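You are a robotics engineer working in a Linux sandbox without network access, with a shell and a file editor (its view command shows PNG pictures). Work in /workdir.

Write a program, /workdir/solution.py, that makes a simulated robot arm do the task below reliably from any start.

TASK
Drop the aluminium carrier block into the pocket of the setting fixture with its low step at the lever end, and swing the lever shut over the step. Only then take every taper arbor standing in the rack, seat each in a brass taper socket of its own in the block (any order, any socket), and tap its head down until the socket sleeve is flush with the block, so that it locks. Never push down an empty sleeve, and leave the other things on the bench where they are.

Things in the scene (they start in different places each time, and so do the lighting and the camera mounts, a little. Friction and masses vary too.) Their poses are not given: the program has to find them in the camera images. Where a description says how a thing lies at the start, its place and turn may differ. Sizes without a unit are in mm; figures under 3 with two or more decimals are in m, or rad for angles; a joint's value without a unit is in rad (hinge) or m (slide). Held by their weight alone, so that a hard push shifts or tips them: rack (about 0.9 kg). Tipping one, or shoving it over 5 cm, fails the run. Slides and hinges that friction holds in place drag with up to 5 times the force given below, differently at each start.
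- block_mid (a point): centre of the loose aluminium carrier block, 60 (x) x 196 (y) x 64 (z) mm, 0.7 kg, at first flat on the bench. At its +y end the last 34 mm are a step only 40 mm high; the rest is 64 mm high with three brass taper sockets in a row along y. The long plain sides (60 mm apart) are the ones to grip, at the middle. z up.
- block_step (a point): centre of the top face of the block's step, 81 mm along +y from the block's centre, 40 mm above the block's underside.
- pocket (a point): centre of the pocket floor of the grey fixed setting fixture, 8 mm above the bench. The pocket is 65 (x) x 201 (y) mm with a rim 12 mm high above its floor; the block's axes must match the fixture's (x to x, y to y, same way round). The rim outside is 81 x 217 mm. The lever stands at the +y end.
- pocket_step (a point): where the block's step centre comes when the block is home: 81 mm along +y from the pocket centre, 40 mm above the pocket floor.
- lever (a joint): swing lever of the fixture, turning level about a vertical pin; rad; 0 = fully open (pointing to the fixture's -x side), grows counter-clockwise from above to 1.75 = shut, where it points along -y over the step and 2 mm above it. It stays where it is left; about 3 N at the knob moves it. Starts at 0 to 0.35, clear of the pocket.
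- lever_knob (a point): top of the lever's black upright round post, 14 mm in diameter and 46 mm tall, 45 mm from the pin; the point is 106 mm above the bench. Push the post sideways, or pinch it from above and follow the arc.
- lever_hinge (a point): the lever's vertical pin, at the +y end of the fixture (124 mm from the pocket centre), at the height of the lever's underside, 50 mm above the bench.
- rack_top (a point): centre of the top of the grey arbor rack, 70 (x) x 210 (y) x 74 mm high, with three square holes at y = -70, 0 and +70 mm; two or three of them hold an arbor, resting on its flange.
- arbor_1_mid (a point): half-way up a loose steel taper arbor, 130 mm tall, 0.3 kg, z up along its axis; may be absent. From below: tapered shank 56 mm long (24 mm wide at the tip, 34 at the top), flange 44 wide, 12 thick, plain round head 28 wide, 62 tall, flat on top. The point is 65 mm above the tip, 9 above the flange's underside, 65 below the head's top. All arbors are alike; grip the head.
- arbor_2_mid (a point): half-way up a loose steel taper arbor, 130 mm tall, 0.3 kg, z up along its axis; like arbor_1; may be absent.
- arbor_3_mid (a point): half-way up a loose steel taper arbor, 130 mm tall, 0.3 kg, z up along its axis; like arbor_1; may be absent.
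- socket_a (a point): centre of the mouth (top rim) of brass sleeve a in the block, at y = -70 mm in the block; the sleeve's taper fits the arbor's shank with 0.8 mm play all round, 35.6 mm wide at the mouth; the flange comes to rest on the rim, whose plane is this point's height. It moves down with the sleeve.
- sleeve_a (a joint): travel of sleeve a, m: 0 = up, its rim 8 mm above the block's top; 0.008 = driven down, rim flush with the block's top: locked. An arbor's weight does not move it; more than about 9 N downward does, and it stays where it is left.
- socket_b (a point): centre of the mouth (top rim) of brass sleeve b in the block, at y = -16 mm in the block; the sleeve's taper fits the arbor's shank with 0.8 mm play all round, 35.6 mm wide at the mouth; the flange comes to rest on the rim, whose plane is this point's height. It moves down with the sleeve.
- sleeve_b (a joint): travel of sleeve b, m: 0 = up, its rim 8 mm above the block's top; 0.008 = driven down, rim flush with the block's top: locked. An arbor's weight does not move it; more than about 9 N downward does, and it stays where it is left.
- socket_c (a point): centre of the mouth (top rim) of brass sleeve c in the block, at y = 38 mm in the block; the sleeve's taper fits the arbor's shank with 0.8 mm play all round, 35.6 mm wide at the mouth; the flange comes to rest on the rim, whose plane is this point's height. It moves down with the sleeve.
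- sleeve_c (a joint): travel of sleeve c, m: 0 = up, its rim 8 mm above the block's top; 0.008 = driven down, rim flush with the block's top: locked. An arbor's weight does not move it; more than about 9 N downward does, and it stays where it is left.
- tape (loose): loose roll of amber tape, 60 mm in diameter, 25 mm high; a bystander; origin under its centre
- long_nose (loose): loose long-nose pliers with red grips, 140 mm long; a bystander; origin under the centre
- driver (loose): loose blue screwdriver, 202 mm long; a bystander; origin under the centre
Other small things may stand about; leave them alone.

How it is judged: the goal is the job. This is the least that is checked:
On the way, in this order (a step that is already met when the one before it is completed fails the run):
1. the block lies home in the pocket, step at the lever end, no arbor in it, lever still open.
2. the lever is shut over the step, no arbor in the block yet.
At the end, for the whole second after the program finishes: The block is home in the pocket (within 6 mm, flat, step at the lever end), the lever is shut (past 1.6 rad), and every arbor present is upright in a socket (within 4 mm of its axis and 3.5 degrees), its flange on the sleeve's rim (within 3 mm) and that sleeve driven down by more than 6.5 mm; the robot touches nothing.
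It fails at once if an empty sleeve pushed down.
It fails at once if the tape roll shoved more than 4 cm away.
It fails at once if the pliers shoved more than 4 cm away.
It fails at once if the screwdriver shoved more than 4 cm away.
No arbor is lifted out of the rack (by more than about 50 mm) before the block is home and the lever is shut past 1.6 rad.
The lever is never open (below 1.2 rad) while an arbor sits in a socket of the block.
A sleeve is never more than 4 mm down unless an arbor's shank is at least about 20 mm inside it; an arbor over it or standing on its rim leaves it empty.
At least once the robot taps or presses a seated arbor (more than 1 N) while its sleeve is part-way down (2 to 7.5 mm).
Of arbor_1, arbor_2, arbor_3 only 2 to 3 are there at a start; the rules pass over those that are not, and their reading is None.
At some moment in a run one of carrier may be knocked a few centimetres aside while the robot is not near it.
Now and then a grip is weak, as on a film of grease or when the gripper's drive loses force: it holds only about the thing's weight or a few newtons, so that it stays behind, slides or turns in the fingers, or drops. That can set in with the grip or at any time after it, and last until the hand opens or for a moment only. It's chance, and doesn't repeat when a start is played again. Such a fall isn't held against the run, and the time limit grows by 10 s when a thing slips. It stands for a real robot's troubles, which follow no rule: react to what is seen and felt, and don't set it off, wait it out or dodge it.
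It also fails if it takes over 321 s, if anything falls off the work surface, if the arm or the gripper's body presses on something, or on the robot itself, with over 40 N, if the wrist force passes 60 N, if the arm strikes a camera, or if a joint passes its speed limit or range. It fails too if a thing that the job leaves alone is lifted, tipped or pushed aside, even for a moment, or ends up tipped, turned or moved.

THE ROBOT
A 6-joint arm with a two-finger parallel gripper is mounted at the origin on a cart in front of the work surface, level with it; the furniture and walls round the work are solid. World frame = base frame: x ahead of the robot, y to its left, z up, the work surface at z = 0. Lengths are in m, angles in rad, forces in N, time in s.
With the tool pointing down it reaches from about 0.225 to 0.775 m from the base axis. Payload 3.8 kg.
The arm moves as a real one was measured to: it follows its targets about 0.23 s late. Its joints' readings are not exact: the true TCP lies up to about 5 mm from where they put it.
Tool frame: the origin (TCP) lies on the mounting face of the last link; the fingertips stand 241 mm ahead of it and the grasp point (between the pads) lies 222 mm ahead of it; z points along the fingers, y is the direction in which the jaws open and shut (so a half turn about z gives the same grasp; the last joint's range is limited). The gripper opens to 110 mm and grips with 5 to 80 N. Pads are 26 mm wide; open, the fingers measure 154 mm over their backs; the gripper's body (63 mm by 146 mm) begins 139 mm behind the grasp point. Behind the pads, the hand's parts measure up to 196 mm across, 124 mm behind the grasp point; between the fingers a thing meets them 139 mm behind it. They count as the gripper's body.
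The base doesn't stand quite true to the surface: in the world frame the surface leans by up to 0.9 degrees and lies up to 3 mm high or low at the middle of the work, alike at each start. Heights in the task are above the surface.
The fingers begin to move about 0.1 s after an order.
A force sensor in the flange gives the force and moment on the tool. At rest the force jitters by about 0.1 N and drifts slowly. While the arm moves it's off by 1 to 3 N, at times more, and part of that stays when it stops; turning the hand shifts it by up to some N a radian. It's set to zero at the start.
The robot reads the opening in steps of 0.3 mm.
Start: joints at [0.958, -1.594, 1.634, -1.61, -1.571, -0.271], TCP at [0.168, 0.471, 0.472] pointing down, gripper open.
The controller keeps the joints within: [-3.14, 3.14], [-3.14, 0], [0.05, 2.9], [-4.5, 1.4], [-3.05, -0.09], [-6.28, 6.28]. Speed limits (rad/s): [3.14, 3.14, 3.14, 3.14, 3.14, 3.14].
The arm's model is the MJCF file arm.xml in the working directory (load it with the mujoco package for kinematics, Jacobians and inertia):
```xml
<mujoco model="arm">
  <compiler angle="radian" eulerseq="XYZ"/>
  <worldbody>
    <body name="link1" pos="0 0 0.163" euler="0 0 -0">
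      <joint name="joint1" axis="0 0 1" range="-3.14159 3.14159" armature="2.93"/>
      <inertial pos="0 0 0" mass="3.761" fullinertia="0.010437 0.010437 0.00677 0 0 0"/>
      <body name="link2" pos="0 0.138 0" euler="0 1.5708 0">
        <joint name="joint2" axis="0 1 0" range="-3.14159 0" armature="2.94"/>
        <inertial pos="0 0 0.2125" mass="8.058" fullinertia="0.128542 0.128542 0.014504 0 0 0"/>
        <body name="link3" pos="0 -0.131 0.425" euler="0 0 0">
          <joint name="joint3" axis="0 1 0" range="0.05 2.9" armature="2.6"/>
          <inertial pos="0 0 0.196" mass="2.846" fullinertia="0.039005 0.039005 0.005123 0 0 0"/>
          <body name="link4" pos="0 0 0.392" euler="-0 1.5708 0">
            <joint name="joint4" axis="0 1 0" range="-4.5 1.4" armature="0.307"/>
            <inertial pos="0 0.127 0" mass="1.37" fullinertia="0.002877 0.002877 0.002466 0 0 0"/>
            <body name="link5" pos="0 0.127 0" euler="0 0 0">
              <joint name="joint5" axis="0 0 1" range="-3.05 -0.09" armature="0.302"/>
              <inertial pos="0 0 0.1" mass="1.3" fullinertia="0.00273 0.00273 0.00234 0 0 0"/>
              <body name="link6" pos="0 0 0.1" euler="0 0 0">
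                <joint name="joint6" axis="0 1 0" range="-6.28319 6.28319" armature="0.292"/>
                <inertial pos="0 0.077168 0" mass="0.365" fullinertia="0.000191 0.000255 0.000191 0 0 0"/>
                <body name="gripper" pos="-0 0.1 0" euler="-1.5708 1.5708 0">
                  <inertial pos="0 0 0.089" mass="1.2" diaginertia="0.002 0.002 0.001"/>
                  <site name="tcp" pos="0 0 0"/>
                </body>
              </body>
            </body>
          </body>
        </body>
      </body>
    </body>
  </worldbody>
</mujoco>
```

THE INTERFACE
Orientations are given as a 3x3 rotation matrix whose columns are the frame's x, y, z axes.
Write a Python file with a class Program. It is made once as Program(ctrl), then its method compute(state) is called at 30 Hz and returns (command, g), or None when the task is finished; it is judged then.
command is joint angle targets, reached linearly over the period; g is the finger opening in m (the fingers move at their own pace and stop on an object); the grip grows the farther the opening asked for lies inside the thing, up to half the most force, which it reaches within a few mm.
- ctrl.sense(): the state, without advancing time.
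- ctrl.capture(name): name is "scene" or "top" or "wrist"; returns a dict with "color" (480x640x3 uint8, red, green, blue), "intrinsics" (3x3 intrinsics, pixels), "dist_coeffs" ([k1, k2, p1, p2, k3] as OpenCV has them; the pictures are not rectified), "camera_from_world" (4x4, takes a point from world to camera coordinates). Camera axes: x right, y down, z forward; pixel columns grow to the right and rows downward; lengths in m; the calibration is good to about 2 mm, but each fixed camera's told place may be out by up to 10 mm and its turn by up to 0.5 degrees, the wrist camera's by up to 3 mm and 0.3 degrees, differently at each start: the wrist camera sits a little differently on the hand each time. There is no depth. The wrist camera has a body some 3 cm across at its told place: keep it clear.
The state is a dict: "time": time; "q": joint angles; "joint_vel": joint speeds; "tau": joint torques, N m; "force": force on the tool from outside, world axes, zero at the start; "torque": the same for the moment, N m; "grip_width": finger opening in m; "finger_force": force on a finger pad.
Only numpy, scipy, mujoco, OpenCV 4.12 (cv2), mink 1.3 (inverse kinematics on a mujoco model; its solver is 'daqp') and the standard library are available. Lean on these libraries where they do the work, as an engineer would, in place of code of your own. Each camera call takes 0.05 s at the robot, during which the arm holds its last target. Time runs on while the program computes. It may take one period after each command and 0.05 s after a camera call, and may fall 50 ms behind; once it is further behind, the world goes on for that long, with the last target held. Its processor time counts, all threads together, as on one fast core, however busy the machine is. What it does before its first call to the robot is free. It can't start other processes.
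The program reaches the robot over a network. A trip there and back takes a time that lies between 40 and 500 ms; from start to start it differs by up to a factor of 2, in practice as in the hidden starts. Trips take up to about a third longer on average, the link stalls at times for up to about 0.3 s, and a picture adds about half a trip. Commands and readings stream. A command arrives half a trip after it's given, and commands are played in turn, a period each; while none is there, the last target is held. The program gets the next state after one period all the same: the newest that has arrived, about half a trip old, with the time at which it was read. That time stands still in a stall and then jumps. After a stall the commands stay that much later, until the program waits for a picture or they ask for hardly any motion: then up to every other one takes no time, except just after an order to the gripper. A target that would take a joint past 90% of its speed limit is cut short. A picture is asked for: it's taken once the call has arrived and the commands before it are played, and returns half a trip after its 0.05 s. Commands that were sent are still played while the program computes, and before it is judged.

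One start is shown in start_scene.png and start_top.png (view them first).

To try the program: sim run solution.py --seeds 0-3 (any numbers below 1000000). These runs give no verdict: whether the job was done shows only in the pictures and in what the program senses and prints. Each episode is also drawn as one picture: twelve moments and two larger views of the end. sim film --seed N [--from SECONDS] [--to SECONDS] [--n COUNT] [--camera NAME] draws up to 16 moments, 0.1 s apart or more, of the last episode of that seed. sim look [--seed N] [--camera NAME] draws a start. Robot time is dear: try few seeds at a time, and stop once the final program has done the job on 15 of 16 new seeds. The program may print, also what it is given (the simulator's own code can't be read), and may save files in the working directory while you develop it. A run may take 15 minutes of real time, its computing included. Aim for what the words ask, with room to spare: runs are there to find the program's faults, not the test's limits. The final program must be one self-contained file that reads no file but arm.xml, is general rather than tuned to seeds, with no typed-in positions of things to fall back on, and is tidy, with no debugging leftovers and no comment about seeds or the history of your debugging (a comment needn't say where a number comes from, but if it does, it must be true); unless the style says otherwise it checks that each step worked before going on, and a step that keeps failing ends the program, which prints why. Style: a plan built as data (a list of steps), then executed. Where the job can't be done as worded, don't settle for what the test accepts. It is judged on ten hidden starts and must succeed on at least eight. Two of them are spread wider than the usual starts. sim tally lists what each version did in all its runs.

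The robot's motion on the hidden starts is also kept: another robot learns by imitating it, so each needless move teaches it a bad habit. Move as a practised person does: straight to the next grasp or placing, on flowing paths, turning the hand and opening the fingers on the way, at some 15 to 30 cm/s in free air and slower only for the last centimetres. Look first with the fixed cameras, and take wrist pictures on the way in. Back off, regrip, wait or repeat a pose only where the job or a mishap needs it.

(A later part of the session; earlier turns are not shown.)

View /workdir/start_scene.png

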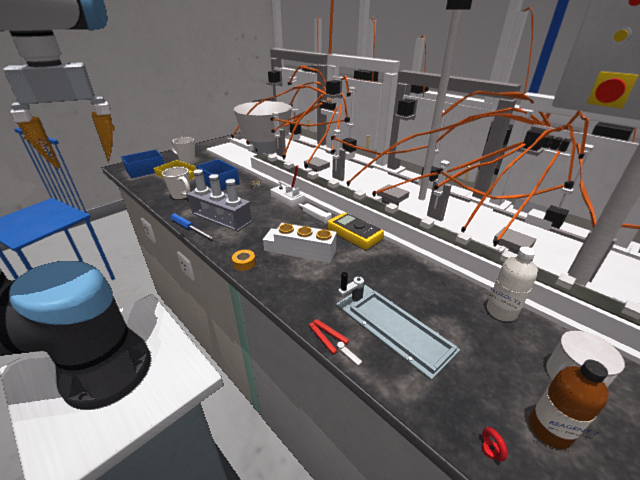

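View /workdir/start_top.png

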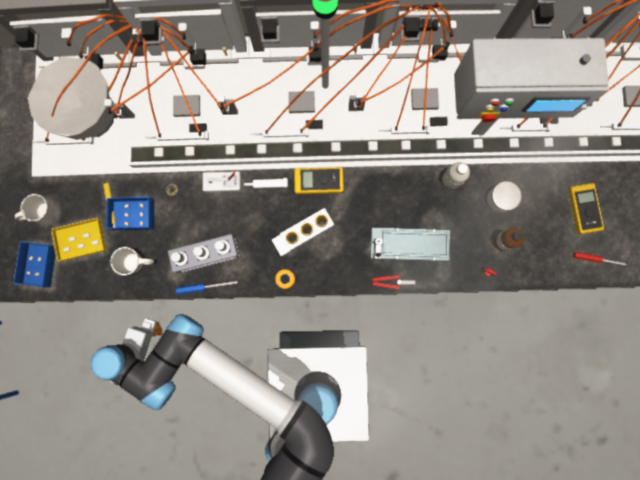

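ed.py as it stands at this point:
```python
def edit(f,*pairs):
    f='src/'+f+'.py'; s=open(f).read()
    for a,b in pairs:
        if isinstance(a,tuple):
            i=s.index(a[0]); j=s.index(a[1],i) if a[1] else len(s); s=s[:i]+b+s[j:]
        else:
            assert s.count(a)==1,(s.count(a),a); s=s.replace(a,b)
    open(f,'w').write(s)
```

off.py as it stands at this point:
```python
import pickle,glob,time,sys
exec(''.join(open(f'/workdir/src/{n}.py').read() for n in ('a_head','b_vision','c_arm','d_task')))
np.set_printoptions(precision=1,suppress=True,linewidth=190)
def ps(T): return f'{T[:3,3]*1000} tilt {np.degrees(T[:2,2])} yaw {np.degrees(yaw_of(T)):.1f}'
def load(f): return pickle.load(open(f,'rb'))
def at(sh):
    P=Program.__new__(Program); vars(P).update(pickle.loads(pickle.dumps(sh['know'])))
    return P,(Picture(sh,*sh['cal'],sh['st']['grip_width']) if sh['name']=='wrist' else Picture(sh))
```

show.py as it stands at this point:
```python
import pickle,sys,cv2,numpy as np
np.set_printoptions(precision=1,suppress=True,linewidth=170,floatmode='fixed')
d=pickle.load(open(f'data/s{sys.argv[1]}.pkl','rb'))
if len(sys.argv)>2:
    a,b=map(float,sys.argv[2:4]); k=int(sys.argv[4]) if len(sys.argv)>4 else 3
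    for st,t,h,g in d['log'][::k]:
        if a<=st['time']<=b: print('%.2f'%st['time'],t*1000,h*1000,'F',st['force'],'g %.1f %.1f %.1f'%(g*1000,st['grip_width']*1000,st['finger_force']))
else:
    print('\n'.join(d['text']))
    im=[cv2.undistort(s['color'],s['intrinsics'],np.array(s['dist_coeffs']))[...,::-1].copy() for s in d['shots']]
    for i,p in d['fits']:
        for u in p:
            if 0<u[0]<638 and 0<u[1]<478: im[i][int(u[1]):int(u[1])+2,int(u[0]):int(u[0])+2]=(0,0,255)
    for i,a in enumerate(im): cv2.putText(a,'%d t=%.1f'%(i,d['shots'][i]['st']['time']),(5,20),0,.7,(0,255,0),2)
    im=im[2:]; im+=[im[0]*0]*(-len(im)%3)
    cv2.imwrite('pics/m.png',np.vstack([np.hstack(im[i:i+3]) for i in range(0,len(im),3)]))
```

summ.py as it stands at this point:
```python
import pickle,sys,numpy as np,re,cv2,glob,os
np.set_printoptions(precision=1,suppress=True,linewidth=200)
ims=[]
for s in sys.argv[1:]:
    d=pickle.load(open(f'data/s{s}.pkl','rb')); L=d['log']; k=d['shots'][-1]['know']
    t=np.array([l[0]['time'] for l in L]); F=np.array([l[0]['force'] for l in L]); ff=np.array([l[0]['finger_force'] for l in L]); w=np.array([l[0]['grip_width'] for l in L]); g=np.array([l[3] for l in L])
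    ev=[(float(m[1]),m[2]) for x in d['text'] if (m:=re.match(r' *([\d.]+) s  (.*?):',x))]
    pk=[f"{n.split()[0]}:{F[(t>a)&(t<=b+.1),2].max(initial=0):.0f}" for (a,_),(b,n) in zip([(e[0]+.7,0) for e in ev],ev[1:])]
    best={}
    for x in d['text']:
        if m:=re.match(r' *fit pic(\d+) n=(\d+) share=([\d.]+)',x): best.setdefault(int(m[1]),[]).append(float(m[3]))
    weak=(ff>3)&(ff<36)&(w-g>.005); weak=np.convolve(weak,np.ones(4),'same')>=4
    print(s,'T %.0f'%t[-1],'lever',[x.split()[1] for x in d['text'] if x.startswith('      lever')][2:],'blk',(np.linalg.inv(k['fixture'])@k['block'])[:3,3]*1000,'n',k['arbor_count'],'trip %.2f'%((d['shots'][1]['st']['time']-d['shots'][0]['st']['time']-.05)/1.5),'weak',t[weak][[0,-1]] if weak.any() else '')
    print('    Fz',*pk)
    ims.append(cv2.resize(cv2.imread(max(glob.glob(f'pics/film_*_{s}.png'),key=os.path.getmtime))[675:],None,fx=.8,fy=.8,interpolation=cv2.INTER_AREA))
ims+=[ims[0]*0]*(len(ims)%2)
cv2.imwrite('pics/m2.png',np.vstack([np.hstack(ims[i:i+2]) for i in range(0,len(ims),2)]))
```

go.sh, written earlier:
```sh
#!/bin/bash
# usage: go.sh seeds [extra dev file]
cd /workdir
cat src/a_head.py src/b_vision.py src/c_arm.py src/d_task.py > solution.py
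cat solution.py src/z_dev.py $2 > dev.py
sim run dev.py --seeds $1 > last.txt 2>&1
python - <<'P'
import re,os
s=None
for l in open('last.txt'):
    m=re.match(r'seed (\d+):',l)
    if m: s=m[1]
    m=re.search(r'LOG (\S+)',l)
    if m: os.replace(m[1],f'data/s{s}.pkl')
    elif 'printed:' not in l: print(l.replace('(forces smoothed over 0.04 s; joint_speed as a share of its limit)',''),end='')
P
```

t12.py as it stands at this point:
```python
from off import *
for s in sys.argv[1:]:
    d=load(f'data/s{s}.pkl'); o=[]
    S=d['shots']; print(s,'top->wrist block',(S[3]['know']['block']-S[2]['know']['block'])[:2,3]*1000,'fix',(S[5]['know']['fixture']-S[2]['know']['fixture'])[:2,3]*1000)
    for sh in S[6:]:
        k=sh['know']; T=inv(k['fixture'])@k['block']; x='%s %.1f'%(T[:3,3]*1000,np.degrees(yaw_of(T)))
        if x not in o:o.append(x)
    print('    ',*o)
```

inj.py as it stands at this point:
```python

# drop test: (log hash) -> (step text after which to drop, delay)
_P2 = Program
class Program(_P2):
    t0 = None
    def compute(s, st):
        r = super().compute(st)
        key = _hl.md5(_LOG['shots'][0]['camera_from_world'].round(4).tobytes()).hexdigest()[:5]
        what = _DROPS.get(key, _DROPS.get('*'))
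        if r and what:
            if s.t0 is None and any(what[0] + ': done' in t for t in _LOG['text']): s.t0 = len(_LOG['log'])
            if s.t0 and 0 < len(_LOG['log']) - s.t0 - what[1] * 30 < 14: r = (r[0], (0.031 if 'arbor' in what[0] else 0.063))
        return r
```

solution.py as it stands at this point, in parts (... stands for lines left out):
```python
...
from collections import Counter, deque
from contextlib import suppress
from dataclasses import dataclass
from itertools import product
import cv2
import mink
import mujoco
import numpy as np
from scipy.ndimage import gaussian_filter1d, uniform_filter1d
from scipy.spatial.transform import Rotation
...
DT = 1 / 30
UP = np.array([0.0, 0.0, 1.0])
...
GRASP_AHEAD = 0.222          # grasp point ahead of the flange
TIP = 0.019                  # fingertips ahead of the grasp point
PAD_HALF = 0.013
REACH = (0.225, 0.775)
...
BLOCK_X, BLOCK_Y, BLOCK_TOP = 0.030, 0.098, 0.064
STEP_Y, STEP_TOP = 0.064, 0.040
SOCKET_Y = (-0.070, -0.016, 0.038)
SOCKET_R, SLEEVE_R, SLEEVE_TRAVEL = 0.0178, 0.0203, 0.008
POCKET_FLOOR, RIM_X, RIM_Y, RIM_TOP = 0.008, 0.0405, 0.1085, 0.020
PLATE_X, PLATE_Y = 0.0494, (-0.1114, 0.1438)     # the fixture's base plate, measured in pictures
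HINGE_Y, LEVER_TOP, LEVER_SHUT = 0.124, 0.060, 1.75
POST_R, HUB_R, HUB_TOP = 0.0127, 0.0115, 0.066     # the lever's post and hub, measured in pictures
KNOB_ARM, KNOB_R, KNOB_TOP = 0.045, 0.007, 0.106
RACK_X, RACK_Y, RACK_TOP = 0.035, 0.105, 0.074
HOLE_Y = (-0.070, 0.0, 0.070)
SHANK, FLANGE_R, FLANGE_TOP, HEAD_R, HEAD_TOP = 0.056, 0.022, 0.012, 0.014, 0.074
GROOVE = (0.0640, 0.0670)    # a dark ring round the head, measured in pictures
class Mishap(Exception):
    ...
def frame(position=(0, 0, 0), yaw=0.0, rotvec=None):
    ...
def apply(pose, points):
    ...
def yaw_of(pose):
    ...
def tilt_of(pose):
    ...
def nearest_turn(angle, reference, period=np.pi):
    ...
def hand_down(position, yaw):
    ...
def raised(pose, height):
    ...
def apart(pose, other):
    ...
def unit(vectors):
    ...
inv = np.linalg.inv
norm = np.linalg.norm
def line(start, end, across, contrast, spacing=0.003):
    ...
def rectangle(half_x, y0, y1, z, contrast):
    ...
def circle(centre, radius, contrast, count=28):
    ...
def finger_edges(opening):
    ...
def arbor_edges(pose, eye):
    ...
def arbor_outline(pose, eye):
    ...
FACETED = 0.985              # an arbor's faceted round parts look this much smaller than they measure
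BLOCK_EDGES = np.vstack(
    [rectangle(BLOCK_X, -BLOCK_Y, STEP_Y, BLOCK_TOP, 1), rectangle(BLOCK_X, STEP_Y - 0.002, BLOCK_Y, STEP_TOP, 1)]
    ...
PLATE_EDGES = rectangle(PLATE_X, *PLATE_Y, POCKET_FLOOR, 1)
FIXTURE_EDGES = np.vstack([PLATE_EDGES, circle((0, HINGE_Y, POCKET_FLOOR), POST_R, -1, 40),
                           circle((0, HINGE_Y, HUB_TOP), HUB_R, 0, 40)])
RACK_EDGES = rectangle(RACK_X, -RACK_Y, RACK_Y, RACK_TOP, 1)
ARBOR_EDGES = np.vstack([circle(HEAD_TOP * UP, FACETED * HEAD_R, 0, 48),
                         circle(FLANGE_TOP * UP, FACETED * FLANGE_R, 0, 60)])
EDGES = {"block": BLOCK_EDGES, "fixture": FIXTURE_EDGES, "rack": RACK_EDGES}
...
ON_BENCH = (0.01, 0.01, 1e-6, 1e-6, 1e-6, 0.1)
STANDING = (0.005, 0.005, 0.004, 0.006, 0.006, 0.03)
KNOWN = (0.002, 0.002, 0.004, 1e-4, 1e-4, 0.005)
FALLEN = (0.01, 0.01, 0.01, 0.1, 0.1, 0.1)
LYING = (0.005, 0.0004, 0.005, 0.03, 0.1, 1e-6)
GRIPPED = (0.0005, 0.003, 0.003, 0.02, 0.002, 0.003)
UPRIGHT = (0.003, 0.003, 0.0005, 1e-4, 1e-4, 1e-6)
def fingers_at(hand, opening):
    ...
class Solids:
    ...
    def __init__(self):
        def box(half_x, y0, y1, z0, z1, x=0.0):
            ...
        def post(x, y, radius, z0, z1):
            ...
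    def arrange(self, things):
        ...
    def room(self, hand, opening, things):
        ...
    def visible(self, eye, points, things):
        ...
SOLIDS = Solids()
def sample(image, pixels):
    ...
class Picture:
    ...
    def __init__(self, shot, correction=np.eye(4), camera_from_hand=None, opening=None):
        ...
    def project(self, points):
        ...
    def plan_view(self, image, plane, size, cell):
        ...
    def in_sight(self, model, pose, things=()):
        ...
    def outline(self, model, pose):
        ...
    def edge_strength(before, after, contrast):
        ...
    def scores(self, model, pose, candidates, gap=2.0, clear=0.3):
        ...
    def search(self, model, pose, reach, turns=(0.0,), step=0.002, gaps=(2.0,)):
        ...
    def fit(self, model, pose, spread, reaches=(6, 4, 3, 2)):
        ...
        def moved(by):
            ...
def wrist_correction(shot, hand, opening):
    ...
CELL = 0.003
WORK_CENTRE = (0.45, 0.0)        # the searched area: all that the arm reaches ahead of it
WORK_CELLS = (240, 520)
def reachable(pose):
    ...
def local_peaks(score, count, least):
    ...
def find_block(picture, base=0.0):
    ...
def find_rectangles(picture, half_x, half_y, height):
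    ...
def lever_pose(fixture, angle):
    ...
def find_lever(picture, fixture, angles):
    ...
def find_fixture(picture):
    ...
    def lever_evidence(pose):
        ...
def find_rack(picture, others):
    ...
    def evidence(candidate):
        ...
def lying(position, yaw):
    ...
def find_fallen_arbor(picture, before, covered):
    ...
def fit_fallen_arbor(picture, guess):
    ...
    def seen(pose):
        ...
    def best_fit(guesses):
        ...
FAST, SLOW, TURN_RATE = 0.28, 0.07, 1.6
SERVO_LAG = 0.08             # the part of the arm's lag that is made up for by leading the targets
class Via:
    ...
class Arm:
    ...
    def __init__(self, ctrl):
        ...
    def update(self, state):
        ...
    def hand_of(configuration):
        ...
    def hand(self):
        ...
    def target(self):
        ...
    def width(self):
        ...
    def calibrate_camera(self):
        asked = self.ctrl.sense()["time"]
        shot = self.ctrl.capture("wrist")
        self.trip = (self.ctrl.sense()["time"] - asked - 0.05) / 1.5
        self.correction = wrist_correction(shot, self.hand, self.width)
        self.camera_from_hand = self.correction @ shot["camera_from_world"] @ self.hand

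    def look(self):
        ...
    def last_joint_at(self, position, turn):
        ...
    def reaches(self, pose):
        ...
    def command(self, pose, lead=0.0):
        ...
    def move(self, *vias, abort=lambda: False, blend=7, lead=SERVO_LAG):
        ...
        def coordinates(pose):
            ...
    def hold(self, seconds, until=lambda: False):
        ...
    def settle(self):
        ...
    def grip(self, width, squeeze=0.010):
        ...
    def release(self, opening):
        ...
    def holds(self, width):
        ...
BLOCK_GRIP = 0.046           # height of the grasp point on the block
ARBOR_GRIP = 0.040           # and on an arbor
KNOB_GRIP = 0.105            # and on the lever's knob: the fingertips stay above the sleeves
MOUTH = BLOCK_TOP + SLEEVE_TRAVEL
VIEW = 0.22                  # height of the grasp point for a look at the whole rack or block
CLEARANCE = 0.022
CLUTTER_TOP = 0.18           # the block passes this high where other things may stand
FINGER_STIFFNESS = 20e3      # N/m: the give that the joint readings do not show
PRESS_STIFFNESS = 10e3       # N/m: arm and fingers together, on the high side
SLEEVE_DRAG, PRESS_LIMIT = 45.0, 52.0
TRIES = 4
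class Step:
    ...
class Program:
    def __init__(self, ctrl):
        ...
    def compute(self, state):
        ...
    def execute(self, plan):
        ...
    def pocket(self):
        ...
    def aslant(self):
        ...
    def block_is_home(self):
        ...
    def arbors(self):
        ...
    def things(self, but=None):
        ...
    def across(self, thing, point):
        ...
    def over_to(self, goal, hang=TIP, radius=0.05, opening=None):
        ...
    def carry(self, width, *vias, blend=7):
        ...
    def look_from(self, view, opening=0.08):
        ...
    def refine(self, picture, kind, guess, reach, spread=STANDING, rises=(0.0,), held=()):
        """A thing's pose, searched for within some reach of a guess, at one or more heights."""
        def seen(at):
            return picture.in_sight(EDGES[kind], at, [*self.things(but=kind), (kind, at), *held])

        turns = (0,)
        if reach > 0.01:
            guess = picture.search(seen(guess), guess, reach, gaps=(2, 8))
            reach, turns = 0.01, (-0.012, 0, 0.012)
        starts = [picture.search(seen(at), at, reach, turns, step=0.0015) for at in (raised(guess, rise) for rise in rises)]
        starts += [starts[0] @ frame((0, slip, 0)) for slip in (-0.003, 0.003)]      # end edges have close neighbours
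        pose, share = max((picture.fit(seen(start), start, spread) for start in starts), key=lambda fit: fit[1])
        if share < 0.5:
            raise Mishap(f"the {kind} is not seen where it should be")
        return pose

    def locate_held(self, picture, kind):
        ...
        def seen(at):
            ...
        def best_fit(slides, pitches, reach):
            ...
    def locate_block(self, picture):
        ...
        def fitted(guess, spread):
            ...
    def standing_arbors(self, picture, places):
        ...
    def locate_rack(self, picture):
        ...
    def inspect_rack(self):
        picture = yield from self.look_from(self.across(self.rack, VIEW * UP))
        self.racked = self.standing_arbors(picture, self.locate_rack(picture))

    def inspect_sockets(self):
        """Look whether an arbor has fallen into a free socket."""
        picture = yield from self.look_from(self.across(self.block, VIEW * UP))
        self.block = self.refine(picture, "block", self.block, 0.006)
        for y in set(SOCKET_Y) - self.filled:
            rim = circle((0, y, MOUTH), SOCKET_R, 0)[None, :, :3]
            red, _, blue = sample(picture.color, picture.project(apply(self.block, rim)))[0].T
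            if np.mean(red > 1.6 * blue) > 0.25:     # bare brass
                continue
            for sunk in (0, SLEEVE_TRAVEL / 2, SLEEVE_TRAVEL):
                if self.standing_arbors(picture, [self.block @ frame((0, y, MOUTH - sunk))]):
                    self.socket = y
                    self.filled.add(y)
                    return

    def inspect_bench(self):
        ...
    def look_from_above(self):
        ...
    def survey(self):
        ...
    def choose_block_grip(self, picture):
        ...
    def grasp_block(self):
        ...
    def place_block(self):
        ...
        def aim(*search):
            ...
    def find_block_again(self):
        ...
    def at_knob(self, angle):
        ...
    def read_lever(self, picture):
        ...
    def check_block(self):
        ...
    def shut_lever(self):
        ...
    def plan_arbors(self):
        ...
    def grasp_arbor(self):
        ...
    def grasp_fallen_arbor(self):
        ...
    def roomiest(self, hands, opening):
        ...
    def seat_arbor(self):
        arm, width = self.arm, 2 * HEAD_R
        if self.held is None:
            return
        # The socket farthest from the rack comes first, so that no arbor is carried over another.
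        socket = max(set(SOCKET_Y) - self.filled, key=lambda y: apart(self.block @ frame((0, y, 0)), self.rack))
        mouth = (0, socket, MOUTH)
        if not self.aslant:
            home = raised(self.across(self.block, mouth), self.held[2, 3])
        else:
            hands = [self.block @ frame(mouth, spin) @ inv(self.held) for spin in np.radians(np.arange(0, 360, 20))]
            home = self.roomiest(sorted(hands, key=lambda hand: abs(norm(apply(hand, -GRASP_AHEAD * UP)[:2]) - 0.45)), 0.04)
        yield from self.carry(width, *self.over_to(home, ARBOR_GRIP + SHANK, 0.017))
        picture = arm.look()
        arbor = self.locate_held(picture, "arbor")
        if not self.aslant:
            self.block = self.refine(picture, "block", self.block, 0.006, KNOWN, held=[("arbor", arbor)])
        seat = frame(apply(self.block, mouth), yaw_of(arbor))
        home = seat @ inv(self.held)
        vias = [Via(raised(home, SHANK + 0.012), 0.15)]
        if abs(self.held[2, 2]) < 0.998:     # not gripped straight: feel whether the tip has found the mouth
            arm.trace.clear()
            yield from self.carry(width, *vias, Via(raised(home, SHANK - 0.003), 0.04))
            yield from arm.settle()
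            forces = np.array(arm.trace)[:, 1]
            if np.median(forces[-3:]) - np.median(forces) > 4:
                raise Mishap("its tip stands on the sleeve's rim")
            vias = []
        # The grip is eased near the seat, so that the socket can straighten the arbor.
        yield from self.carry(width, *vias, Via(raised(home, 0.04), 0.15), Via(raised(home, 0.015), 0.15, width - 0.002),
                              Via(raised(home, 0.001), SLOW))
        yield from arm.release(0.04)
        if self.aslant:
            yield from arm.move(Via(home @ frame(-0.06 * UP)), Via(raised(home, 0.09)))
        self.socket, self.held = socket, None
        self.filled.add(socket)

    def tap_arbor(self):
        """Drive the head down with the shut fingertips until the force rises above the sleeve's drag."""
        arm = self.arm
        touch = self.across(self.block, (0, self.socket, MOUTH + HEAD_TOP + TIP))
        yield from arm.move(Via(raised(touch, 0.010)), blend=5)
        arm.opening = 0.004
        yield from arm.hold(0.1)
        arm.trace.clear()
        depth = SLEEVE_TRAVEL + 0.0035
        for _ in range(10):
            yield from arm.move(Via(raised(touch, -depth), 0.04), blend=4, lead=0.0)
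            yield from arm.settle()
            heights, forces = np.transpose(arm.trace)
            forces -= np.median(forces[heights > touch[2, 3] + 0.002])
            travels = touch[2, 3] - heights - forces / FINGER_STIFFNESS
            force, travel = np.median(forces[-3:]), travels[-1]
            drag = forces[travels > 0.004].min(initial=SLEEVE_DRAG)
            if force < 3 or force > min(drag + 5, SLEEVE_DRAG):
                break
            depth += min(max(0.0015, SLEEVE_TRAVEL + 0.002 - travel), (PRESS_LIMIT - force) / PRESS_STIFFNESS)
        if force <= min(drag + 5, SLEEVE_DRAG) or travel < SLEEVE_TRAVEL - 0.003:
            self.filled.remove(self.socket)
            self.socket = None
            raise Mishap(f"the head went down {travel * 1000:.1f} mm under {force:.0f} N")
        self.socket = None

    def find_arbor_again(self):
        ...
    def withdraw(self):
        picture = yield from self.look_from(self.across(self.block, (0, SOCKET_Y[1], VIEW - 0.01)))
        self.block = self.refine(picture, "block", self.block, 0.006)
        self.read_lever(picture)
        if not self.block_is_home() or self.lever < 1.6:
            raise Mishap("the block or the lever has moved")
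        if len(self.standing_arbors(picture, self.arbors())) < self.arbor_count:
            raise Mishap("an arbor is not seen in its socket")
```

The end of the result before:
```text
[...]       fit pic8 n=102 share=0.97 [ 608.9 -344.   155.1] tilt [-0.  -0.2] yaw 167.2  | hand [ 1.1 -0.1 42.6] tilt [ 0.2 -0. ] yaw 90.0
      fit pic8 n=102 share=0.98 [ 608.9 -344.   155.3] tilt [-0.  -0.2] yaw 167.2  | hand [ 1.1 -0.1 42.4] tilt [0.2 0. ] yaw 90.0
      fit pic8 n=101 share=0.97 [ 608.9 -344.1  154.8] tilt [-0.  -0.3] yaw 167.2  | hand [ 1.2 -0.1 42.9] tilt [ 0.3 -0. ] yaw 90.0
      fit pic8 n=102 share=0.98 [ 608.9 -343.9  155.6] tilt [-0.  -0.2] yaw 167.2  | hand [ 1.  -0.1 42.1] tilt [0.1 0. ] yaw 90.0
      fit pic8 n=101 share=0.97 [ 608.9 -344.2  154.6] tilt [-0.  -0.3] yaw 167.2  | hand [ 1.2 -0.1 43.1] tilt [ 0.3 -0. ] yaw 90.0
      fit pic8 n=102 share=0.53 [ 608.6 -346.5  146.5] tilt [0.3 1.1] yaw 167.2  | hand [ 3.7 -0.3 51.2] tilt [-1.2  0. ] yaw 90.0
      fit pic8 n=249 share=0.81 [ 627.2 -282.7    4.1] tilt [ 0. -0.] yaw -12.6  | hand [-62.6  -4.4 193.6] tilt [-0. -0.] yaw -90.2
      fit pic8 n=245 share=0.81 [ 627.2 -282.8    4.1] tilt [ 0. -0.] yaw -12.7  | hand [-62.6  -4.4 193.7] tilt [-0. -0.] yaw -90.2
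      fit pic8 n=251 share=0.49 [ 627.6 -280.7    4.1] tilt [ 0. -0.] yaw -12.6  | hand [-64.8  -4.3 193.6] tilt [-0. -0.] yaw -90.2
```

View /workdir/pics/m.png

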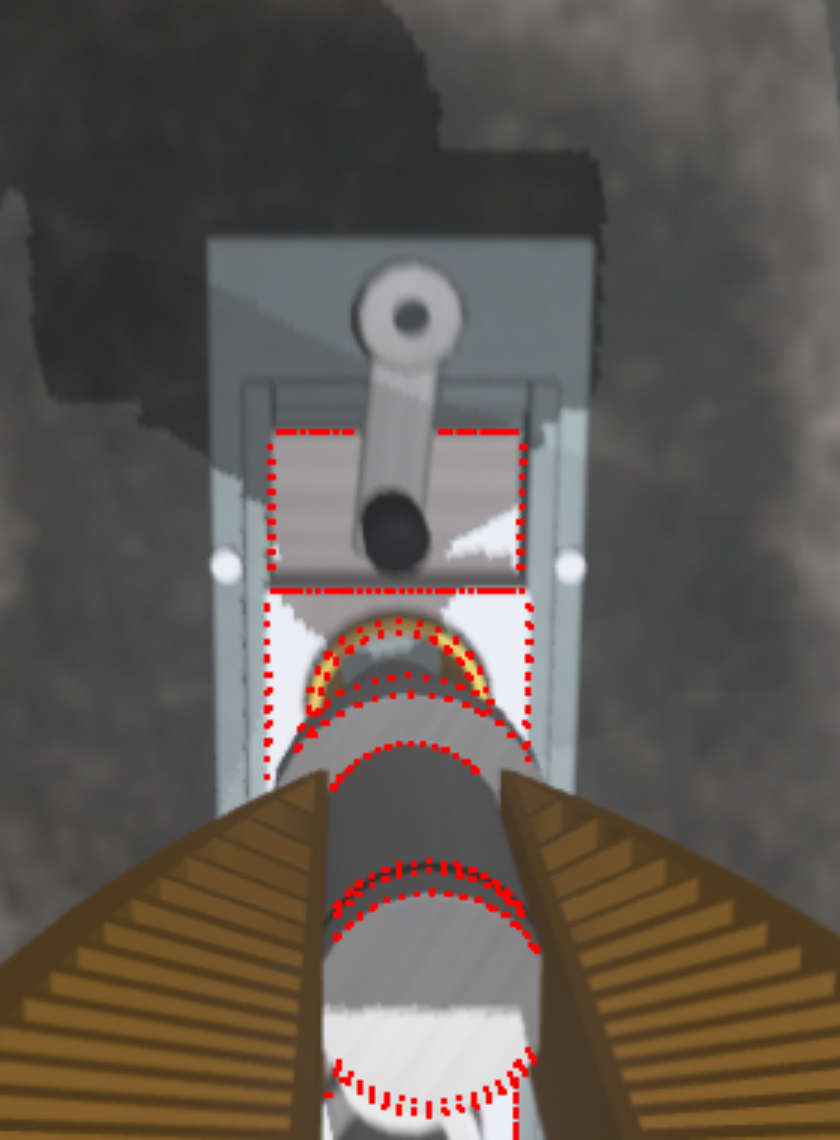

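```bash
cd /workdir; python - <<'E'
from ed import edit
edit('b_vision',("FALLEN =","IN_POCKET = (0.002, 0.002, 1e-6, 1e-6, 1e-6, 0.01)\nFALLEN ="))
edit('d_task',
("            return picture.in_sight(EDGES[kind], at, [*self.things(but=kind), (kind, at), *held])\n",
'''            edges = [EDGES[kind]]
            for y in self.filled if kind == "block" else ():         # its arbors move with it
                edges.append(arbor_edges(at @ frame((0, y, BLOCK_TOP)), picture.eye)[::3])
                edges[-1][:, :3] += (0, y, BLOCK_TOP)
            return picture.in_sight(np.vstack(edges), at, [*self.things(but=kind), (kind, at), *held])
'''),
("self.block, 0.006, KNOWN, held=","self.block, 0.006, IN_POCKET, held="),
("        starts += [starts[0] @","        starts += [guess] + [starts[0] @"),
("""VIEW * UP))
        self.block = self.refine(picture, "block", self.block, 0.006)""","""VIEW * UP))
        self.block = self.refine(picture, "block", self.block, 0.006, IN_POCKET)"""),
("""VIEW - 0.01)))
""","""VIEW - 0.01)))
        self.fixture = self.refine(picture, "fixture", self.fixture, 0.004, KNOWN)
"""),
("            self.filled.remove(self.socket)","            yield from arm.move(Via(raised(touch, 0.010)), blend=4)\n            self.filled.remove(self.socket)"))
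E
cat > t13.py <<'E'
from off import *
import re
for s in sys.argv[1:]:
    d=load(f'data/s{s}.pkl'); B=None; o=[]
    for sh in d['shots'][2:]:
        k=sh['know']
        if sh['name']=='wrist' and k['held'] is not None and sh['st']['grip_width']<.04:
            P,p=at(sh)
            if B is None: B0=P.block; F=P.fixture
            else: P.block=B
            a=P.locate_held(p,'arbor'); t=time.process_time(); B=P.refine(p,'block',P.block,0.006,IN_POCKET,held=[('arbor',a)]); o.append((inv(F)@B)[:2,3]*1000); t=time.process_time()-t
    P,p=at(d['shots'][-1]); P.block=B; P.fixture=P.refine(p,'fixture',P.fixture,.004,KNOWN); E=P.refine(p,'block',B,.006)
    L=d['log']; T=np.array([l[0]['time'] for l in L]); z=[]
    for x in d['text']:
        if m:=re.match(r' *([\d.]+) s  tap.*done',x):
            l=L[np.searchsorted(T,float(m[1])-.05)]; z.append(l[2][2]+l[0]['force'][2]/20e3-TIP-HEAD_TOP-BLOCK_TOP)
    z=np.array(z)
    print(s,*o,'final',(inv(F)@E)[:3,3]*1000,'rel',(inv(P.fixture)@E)[:3,3]*1000,'touch-block',(z-B0[2,3])*1000,'touch-pocket',(z-F[2,3]-.008)*1000,'%.2f'%t)
E
python t13.py 8 9 10 11 12 13 14 15; python show.py 8 29.3 30.7 2
```

```text
8 [1.9 1.5] [3.9 2.3] final [3.5 2.5 8.1] rel [1.8 1.6 8.7] touch-block [-2.8 -2.6] touch-pocket [-1.4 -1.2] 0.08
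9 [0.  1.1] [0.5 0.6] [0.9 0.8] final [-0.   0.8  7. ] rel [-1.1  0.1  8.3] touch-block [-0.6 -1.1 -1.6] touch-pocket [-0.1 -0.6 -1.1] 0.09
10 [ 0.5 -0.1] [ 0.2 -0.2] final [-0.2 -0.1  7.7] rel [-0.6 -0.2  7.7] touch-block [-1.2 -0.9] touch-pocket [-0.5 -0.2] 0.08
11 [ 1.4 -0.6] [-0.2  0.9] [-0.6  1.6] final [-0.9  1.2  6.9] rel [-2.4  1.9  7.5] touch-block [-3.8 -3.1 -3.1] touch-pocket [-3.5 -2.9 -2.8] 0.09
12 [2.3 1.9] [2.9 1.4] [3.5 1.4] final [2.4 1.5 7.5] rel [0.8 1.9 8. ] touch-block [-0.2 -0.6 -0.9] touch-pocket [ 0.3 -0.1 -0.4] 0.09
13 [-0.2  0.1] [ 0.3 -0.3] [ 0.9 -0.4] final [-0.2 -0.1  5.9] rel [-1.4  0.3  7.3] touch-block [-0.2 -0.6 -0.9] touch-pocket [-1.4 -1.8 -2.2] 0.08
14 [-0.2 -0.4] [ 0.6 -3.9] final [ 0.4 -3.9  5.7] rel [-0.4 -3.1  7.2] touch-block [-2.7 -2.9] touch-pocket [-3.  -3.2] 0.08
15 [ 2.7 -1.2] [ 2.4 -2.2] [ 0.8 -2.5] final [ 3.  -2.6  8.5] rel [ 0.8 -0.2  9.2] touch-block [0.2 0.4 0.7] touch-pocket [0.4 0.6 0.9] 0.09
29.32 [575.2 305.9 115.9] [575.1 305.5 122.4] F [ 3.4 -0.7 -1.1] g 18.0 50.0 0.0
29.39 [575.2 305.9 115.9] [575.1 305.6 119.2] F [ 3.0 -1.4 -0.5] g 18.0 50.0 0.0
29.46 [575.2 305.9 115.9] [575.2 305.7 117.5] F [ 3.1 -1.2 -0.1] g 18.0 50.0 0.0
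29.52 [575.2 305.9 115.9] [575.2 305.8 116.6] F [ 3.1 -1.1 -0.0] g 18.0 45.2 0.0
29.59 [575.2 305.9 116.1] [575.2 305.8 116.3] F [-0.5 -1.5  1.5] g 18.0 27.0 4.4
29.66 [575.2 305.9 117.8] [575.2 305.8 116.2] F [ 1.8 -1.9  3.4] g 18.0 24.4 40.0
29.73 [575.2 305.9 122.5] [575.2 305.8 116.2] F [ 1.3 -2.1  3.9] g 18.0 24.4 40.0
29.79 [575.2 305.9 131.9] [575.2 305.9 116.2] F [ 2.2 -1.6  2.7] g 18.0 24.7 29.7
29.86 [575.2 305.9 145.8] [575.3 305.9 116.1] F [ 2.8 -1.8  1.0] g 18.0 26.4 9.1
29.93 [575.2 305.9 162.7] [575.2 305.9 115.9] F [ 2.8 -1.5  0.9] g 18.0 26.4 8.4
29.99 [575.1 305.2 180.6] [575.2 305.8 116.1] F [ 3.6 -1.3 -0.8] g 18.0 26.4 8.4
30.06 [574.8 302.6 196.6] [575.1 305.8 117.4] F [ 4.1 -1.1 -1.0] g 18.0 26.4 8.4
30.12 [573.9 296.3 208.9] [575.1 305.8 121.0] F [ 3.9 -0.8 -2.2] g 18.0 26.4 8.4
30.19 [572.3 285.3 216.4] [575.0 305.8 128.2] F [ 3.6 -0.7 -2.1] g 18.0 26.4 8.4
30.26 [570.2 270.3 219.9] [575.1 305.8 139.5] F [ 3.0 -1.5 -2.7] g 18.0 26.1 8.4
30.32 [567.7 252.8 220.9] [575.3 305.7 154.0] F [ 2.0 -1.0 -0.7] g 18.0 25.6 8.4
30.39 [565.2 235.5 221.0] [575.4 305.3 170.2] F [ 3.0 -0.8  0.3] g 18.0 21.9 0.0
30.46 [563.4 222.8 221.0] [575.3 303.3 186.0] F [3.0 0.5 1.2] g 18.0 18.8 0.0
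30.52 [562.2 214.7 221.0] [574.7 298.4 199.4] F [3.3 0.5 0.1] g 18.0 18.3 0.0
30.59 [561.8 211.2 221.0] [573.4 289.6 209.0] F [3.6 0.5 0.9] g 18.0 18.0 0.0
30.66 [561.8 211.2 221.0] [571.6 277.1 215.0] F [ 4.1 -0.4  0.3] g 50.0 18.0 0.0
```

```bash
cd /workdir; python - <<'E'
from ed import edit
edit('c_arm',("wrist_correction(shot, self.hand, self.width)","wrist_correction(shot, self.hand, self.opening)"))
edit('d_task',
(("            drag = forces[","            yield from arm.move(Via(raised(touch, 0.010)), blend=4)"),'''            contact = travels[forces < 3].max()
            drag = forces[travels > np.clip(contact + 0.002, 0.003, 0.007)].min(initial=SLEEVE_DRAG)
            flush = force > min(drag + 5, SLEEVE_DRAG) and travel > SLEEVE_TRAVEL / 2
            if flush or not 3 < force < SLEEVE_DRAG:
                break
            remaining = SLEEVE_TRAVEL - (travel - min(contact, 0.003))
            depth += min(max(0.0015, remaining + 0.002), (PRESS_LIMIT - force) / PRESS_STIFFNESS)
        if not flush:
'''),
("depth = SLEEVE_TRAVEL + 0.0035","depth = SLEEVE_TRAVEL + 0.004"))
import pickle,hashlib
h={s:hashlib.md5(pickle.load(open(f'/workdir/data/s{s}.pkl','rb'))['shots'][0]['camera_from_world'].round(4).tobytes()).hexdigest()[:5] for s in (9,10,12,13)}
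s=open('inj.py').read().replace("        r = super().compute(st)\n","        if any('tap arbor 1 down: done' in t for t in _LOG['text']): s.run = iter(())\n        r = super().compute(st)\n")
open('inj2.py','w').write(s+f"_DROPS={ {h[9]:('grasp arbor 1',0.75),h[10]:('grasp arbor 1',1.3),h[12]:('grasp arbor 1',1.2),h[13]:('grasp arbor 1',2.7)} }\n")
E
./go.sh 9,10,12,13 inj2.py; python summ.py 9 10 12 13
```

View /workdir/pics/m2.png

```text
seed 9: ran (38.9 s, 1.48 s of it while the program computed)
  peaks : {'wrist_N': 27.05, 'joint_speed': 0.74}
     19.1 s  seat arbor 1: it slipped out of the fingers
seed 10: ran (38.32 s, 0.97 s of it while the program computed)
  peaks : {'wrist_N': 23.69, 'joint_speed': 0.84}
     20.7 s  seat arbor 1: it slipped out of the fingers
seed 12: ran (39.0 s, 1.4 s of it while the program computed)
  peaks : {'wrist_N': 35.98, 'joint_speed': 0.73}
     19.5 s  seat arbor 1: it slipped out of the fingers
seed 13: ran (25.42 s, 0.53 s of it while the program computed)
  peaks : {'wrist_N': 31.57, 'joint_speed': 0.61}
4 run
9 T 38 lever ['0.06', '1.74'] blk [-1.   0.7  8.6] n 3 trip 0.09 weak 
    Fz grasp:7 drop:0 see:1 shut:4 count:1 grasp:5 seat:1 find:1 grasp:1 seat:0 tap:26
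10 T 37 lever ['0.14', '1.74'] blk [-0.4  0.1  8.8] n 2 trip 0.07 weak 
    Fz grasp:8 drop:0 see:1 shut:6 count:1 grasp:4 seat:1 find:1 grasp:2 seat:2 tap:23
12 T 38 lever ['0.22', '1.72'] blk [2.9 1.4 8.1] n 3 trip 0.08 weak 
    Fz grasp:8 drop:0 see:2 shut:10 count:2 grasp:7 seat:1 find:2 grasp:2 seat:3 tap:35
13 T 24 lever ['0.36', '1.74'] blk [-1.  -0.3  7.1] n 3 trip 0.11 weak 
    Fz grasp:9 drop:0 see:2 shut:6 count:2 grasp:5 seat:19 tap:31
```

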